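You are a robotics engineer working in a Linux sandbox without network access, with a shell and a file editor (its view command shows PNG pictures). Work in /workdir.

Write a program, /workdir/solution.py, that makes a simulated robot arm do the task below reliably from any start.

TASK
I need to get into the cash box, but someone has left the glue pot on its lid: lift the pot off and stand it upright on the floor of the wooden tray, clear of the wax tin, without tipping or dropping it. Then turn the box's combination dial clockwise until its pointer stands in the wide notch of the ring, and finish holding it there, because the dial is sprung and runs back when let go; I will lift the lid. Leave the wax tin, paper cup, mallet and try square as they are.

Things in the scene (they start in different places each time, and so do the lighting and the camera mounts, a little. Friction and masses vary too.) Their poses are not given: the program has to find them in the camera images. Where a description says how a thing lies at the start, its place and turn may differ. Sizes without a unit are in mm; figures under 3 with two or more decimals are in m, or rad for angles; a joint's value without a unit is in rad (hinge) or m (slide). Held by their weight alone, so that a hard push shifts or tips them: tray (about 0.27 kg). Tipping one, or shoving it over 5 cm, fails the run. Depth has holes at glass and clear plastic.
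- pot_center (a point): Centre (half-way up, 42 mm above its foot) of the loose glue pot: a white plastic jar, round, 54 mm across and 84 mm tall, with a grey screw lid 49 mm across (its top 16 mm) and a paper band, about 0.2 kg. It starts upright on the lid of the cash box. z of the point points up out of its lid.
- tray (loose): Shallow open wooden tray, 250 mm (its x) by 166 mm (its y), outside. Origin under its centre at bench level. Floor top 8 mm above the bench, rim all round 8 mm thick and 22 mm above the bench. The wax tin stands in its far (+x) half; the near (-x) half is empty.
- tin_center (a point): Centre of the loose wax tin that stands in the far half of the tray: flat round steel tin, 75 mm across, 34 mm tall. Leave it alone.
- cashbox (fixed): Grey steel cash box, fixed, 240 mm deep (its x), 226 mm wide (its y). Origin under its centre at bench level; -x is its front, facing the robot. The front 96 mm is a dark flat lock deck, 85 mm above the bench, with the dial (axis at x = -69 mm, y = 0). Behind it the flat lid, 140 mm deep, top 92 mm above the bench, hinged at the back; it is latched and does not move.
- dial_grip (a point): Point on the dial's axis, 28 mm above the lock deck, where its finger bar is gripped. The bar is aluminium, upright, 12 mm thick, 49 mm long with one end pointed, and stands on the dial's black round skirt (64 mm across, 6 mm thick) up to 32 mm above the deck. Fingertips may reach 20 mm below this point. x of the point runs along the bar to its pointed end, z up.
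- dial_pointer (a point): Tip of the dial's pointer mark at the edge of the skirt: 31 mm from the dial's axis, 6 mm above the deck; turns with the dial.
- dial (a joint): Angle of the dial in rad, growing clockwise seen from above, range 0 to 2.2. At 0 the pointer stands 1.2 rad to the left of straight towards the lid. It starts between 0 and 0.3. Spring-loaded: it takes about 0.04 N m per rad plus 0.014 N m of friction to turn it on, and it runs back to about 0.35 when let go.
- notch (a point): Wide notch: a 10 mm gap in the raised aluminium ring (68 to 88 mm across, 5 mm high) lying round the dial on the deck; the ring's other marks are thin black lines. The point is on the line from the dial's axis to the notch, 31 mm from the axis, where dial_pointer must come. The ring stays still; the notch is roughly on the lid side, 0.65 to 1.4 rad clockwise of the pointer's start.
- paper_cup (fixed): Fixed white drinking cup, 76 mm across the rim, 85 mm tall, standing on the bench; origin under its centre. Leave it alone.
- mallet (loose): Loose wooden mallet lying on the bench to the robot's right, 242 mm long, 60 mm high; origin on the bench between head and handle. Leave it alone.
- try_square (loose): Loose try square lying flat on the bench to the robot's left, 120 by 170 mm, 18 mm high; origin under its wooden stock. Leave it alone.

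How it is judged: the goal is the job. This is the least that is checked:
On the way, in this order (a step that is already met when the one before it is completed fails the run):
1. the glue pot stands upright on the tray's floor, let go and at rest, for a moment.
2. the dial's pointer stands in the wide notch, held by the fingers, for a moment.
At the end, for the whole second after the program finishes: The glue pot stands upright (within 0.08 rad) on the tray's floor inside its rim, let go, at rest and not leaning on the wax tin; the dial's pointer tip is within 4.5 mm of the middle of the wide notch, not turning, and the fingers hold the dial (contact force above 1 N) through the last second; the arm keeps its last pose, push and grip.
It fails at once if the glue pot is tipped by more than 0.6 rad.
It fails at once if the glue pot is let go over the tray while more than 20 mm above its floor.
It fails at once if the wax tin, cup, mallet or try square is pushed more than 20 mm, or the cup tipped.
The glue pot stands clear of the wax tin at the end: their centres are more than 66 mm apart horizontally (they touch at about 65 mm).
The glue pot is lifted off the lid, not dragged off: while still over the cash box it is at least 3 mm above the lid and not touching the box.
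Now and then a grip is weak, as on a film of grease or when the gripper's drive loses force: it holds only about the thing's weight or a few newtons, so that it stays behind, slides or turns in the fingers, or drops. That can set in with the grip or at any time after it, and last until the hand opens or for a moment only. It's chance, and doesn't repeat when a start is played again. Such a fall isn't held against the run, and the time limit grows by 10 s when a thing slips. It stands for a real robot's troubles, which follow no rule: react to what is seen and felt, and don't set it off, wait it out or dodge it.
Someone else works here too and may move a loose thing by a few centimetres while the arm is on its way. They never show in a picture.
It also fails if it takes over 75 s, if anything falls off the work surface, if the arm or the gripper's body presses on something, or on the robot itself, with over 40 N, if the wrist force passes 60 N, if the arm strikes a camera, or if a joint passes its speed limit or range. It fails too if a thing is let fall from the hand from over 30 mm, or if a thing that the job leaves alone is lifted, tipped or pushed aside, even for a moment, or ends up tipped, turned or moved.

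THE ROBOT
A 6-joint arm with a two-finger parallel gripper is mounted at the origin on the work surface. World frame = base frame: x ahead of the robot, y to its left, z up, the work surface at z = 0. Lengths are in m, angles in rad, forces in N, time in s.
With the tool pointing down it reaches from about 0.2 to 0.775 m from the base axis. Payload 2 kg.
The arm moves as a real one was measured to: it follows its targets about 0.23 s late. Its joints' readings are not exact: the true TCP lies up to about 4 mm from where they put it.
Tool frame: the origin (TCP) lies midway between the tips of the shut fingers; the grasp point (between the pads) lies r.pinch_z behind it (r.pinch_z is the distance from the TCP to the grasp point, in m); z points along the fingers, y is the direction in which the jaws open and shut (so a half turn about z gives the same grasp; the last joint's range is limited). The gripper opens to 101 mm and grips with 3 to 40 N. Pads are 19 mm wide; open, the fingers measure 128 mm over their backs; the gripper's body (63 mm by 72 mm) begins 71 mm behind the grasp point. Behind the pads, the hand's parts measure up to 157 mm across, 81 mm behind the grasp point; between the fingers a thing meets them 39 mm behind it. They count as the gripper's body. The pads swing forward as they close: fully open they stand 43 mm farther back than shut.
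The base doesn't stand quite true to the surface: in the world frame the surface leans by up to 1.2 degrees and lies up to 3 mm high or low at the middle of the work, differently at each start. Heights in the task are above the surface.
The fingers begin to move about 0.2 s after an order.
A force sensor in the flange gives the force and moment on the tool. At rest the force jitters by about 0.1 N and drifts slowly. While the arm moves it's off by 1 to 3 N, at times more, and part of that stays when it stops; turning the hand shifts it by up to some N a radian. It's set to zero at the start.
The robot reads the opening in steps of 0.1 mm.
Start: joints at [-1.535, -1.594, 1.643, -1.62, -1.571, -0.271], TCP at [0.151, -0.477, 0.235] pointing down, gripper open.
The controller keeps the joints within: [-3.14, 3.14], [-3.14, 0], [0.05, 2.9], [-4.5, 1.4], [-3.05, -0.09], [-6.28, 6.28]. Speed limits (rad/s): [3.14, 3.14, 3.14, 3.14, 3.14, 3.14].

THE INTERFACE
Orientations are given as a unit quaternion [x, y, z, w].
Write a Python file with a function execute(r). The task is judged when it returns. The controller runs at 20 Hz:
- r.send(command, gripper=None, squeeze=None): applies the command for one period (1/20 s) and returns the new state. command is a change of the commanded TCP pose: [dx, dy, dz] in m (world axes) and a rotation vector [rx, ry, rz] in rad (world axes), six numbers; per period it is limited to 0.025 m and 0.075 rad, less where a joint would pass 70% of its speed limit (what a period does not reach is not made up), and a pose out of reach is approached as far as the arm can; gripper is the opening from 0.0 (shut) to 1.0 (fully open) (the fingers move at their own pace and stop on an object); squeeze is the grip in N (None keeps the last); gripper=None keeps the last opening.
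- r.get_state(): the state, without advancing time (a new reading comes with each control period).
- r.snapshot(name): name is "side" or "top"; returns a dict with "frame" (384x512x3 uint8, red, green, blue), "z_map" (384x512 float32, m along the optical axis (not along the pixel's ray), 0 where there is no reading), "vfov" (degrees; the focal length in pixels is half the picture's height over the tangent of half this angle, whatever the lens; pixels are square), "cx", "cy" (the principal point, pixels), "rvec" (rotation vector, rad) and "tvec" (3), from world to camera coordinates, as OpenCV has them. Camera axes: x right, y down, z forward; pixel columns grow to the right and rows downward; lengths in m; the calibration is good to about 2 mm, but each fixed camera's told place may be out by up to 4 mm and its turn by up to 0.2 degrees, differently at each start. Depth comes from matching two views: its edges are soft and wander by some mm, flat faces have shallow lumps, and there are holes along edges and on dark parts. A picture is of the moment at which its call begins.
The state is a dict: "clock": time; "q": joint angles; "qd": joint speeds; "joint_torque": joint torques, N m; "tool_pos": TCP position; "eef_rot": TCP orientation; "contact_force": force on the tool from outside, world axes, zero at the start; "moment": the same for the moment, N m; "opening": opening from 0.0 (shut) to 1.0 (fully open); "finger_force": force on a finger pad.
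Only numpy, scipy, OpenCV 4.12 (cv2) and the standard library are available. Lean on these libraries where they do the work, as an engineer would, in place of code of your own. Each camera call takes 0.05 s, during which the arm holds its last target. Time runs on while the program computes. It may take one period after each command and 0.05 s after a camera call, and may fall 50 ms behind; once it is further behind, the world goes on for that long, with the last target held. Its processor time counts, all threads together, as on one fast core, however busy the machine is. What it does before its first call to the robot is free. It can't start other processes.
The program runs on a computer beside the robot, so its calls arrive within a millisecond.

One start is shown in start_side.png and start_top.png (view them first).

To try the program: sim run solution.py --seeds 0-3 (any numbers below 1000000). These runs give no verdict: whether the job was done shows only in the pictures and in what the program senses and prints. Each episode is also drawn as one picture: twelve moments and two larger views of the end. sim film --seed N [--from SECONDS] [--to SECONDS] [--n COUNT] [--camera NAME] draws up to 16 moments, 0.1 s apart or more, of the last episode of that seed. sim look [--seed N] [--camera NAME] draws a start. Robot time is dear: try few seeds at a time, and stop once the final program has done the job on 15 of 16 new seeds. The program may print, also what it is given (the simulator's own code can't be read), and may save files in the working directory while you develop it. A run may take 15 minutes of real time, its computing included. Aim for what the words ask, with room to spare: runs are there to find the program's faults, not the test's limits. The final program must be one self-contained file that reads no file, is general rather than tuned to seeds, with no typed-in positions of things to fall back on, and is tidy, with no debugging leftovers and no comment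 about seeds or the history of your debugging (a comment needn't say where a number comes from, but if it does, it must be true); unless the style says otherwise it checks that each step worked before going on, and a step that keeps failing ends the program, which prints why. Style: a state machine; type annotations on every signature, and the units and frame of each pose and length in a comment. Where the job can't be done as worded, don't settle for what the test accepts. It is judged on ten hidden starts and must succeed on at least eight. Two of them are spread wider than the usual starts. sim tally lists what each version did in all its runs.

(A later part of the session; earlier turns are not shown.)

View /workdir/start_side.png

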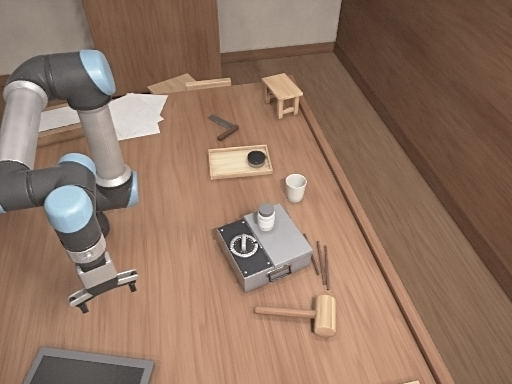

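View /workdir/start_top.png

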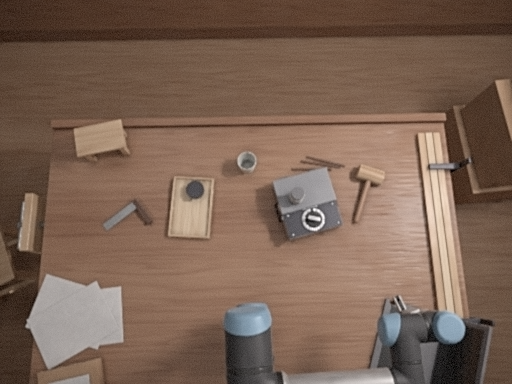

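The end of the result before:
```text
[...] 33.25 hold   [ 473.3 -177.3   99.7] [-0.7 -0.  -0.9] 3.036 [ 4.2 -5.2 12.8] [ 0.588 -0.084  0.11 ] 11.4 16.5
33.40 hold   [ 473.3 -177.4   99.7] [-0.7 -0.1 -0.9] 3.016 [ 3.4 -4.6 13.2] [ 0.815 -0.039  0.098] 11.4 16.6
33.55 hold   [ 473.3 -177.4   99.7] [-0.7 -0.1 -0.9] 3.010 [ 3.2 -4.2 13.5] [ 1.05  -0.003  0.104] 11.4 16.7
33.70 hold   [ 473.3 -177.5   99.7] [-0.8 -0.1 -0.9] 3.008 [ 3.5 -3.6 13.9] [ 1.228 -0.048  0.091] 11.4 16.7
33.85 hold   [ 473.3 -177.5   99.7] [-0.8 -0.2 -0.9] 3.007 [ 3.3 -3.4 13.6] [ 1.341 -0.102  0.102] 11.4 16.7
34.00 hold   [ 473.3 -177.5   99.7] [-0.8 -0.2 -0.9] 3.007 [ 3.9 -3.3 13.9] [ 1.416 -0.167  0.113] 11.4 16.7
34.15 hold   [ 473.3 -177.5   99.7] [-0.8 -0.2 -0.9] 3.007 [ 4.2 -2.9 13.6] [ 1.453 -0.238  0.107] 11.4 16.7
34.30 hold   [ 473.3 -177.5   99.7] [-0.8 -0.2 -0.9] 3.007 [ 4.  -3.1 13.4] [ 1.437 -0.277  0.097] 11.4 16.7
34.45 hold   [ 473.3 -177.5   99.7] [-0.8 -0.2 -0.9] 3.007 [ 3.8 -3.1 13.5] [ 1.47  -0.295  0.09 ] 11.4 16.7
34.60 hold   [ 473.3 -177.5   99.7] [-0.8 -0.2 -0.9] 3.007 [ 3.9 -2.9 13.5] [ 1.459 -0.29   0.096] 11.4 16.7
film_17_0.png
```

View /workdir/pics/film_17_0.png

```bash
cd /workdir; cat > v6.py <<'E'
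import pickle,numpy as np,cv2
S=pickle.load(open('exp.pkl','rb'))[1]
t=[]
for k in ('hover','down','closed','lift','carry','lower','open','dial','ddown','end'):
    a=S[k]['side'][0]['frame'][90:330,190:350,::-1];b=S[k]['top'][0]['frame'][140:300,170:330,::-1]
    t.append(cv2.resize(np.vstack([a,b]),None,fx=2.4,fy=2.4,interpolation=cv2.INTER_CUBIC))
cv2.imwrite('o.png',np.vstack([np.hstack(t[:5]),np.hstack(t[5:])]))
E
python3 v6.py
```

View /workdir/o.png

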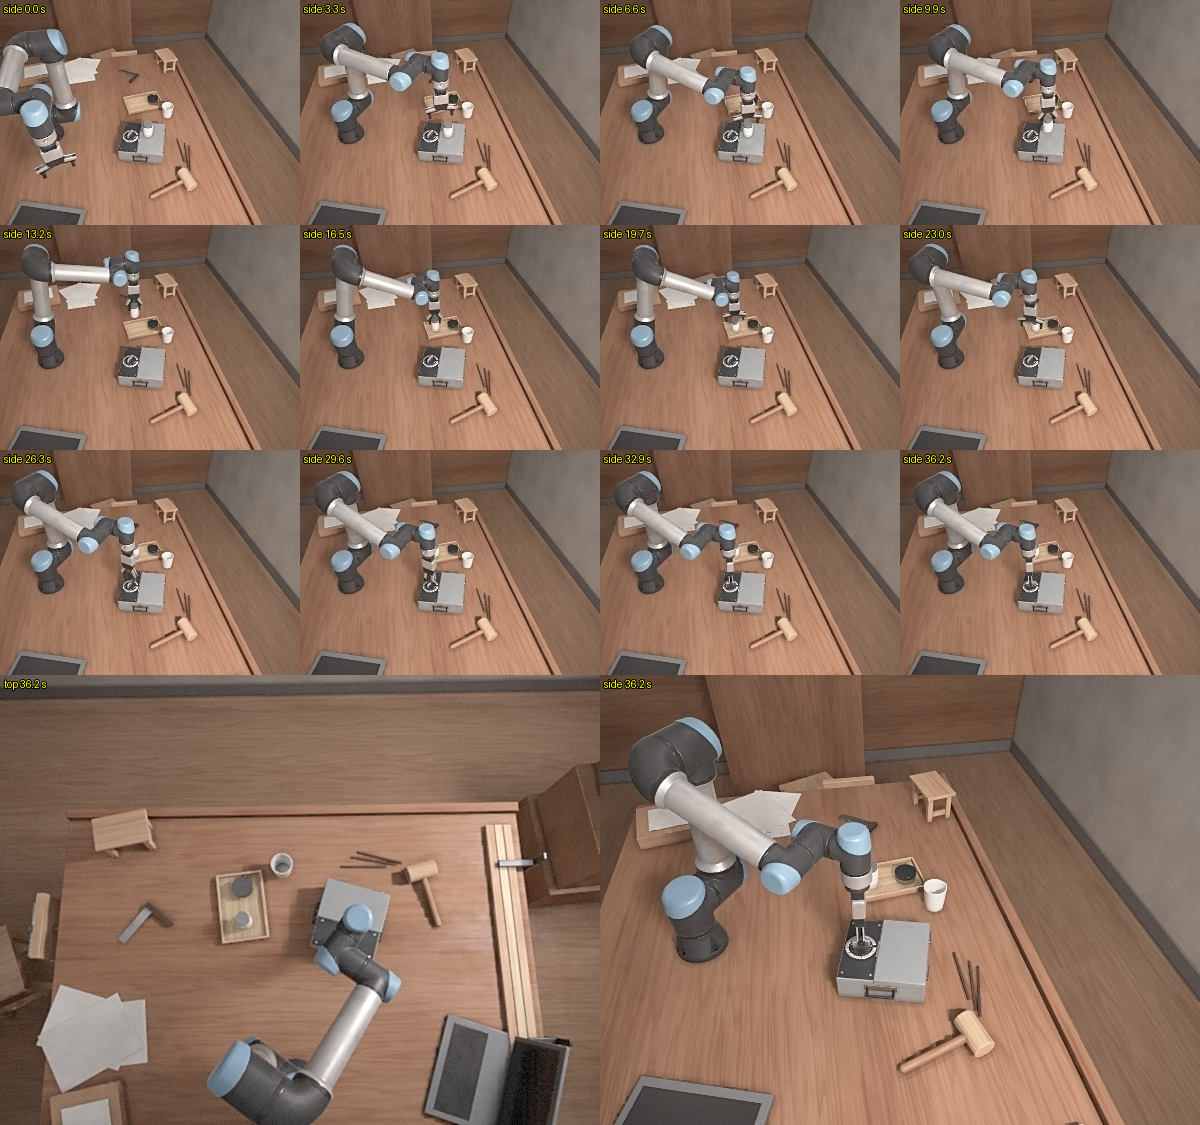

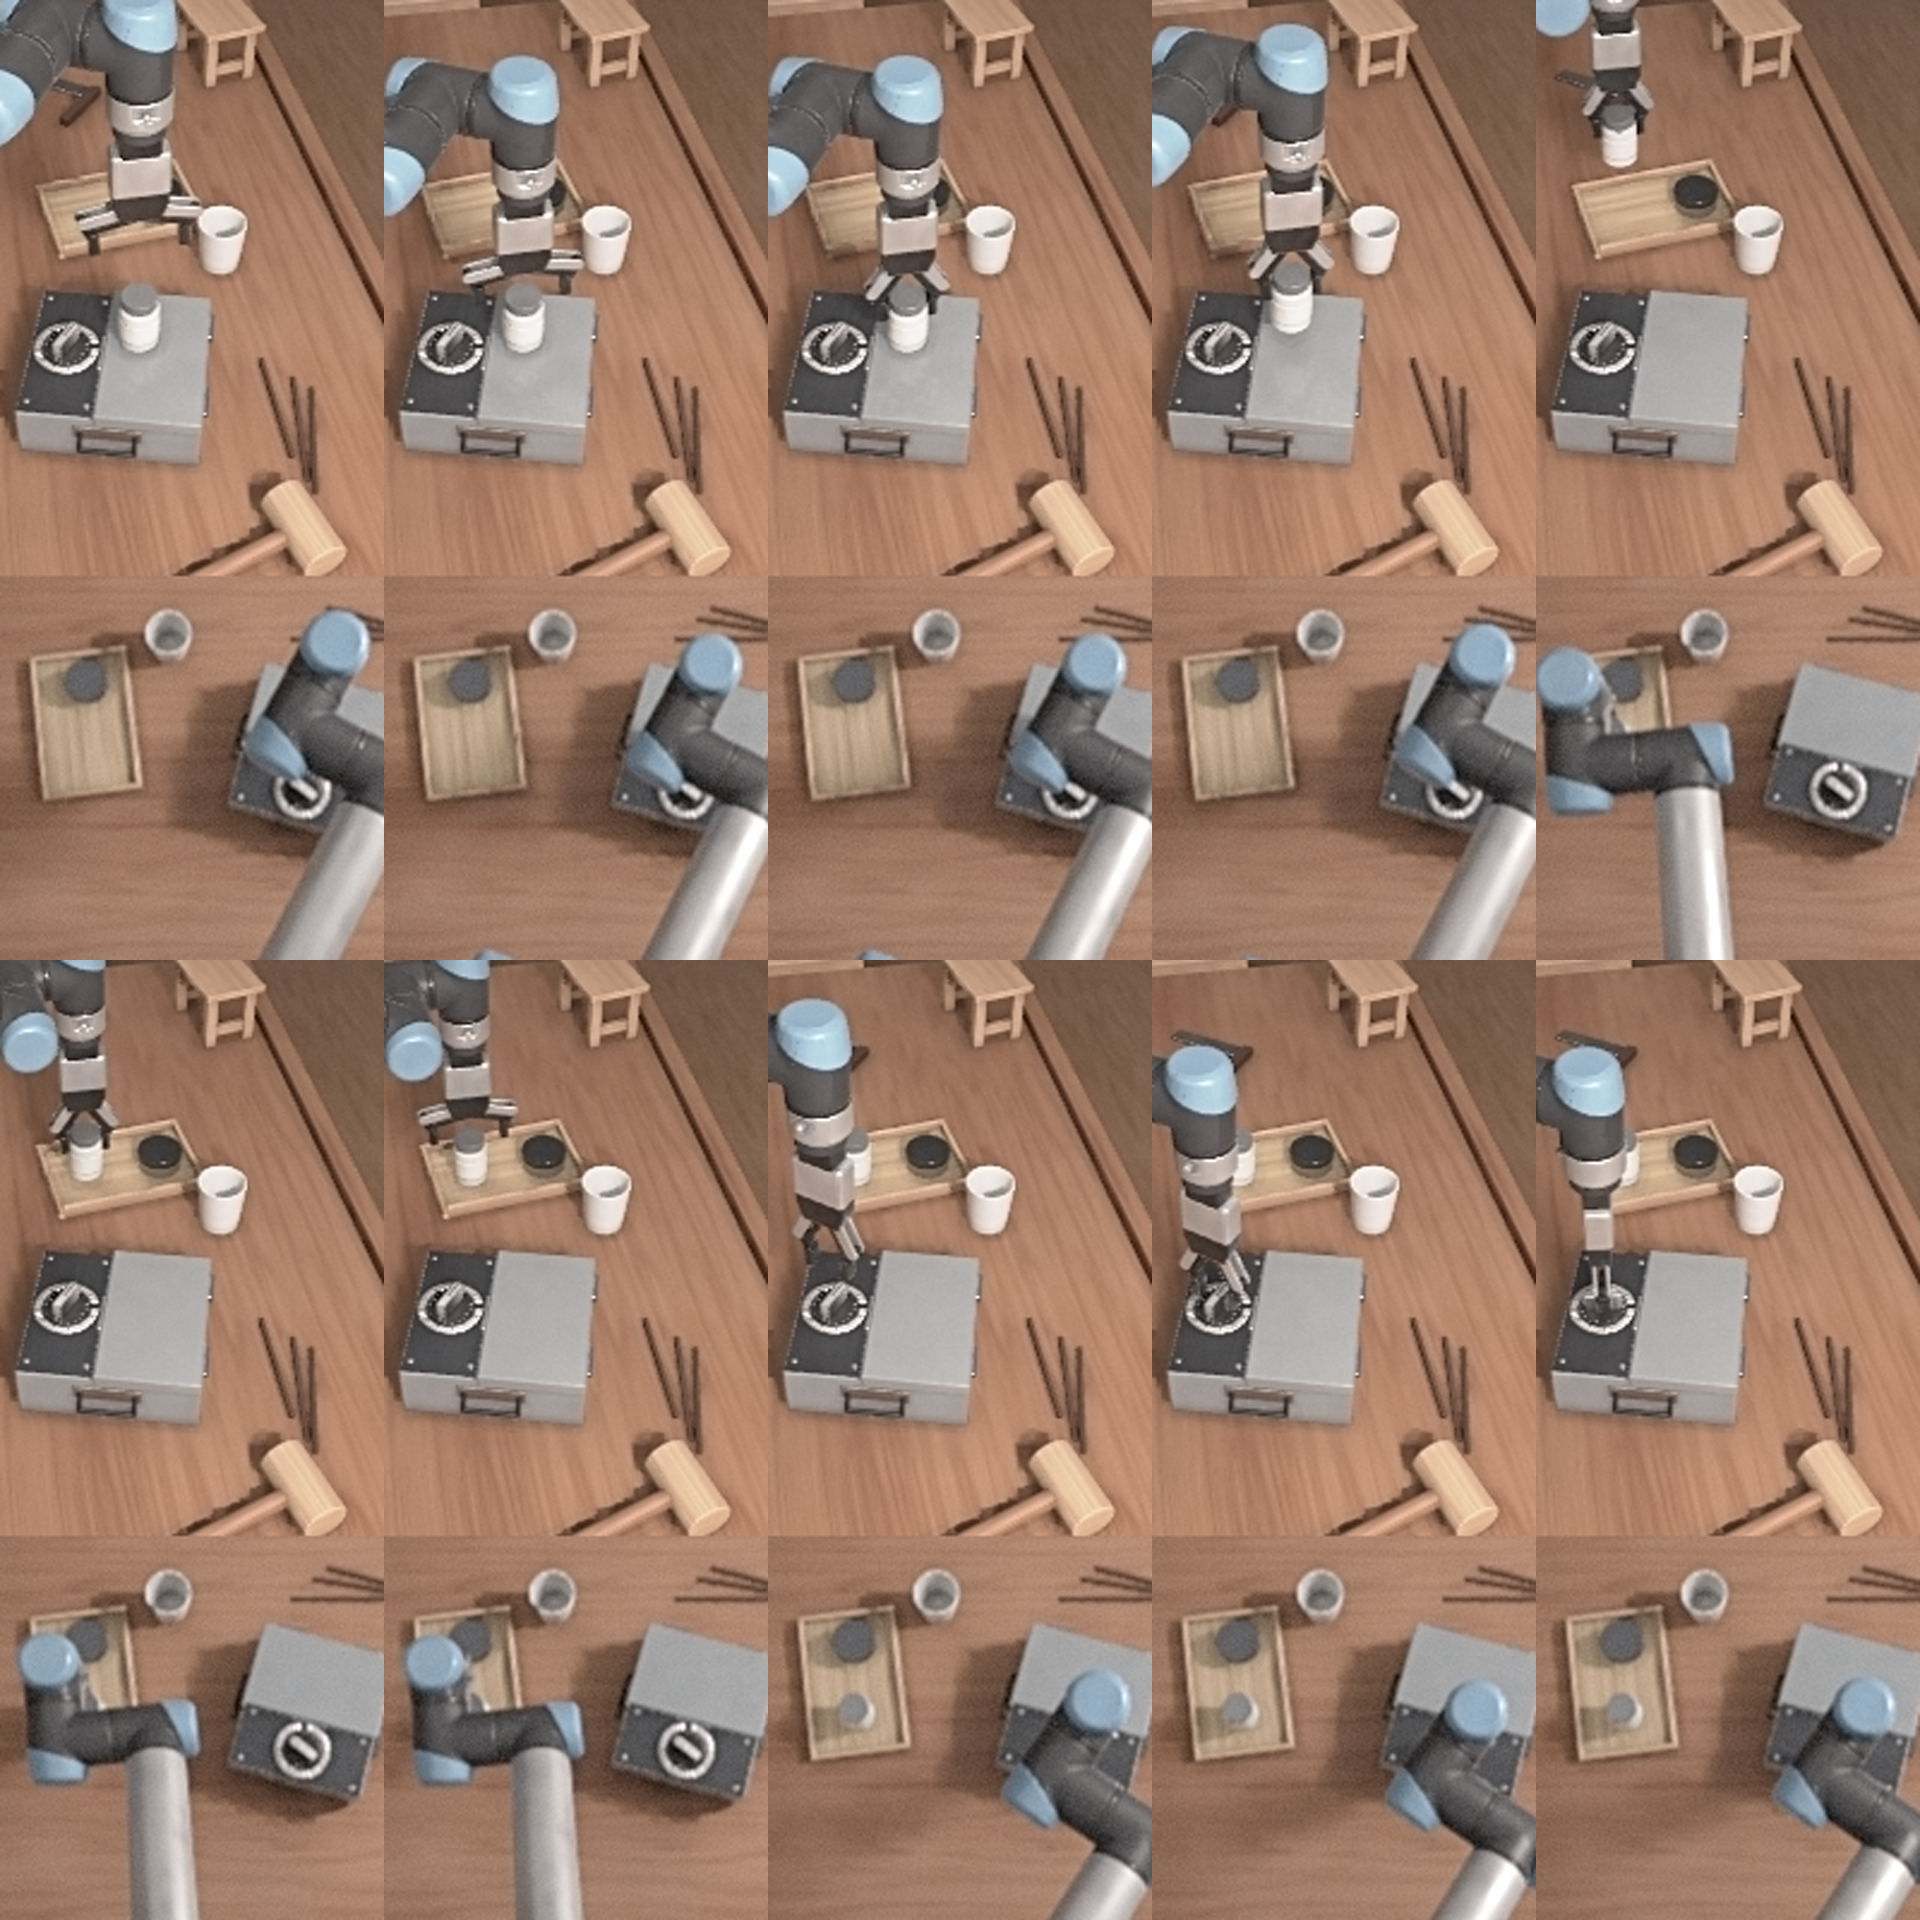

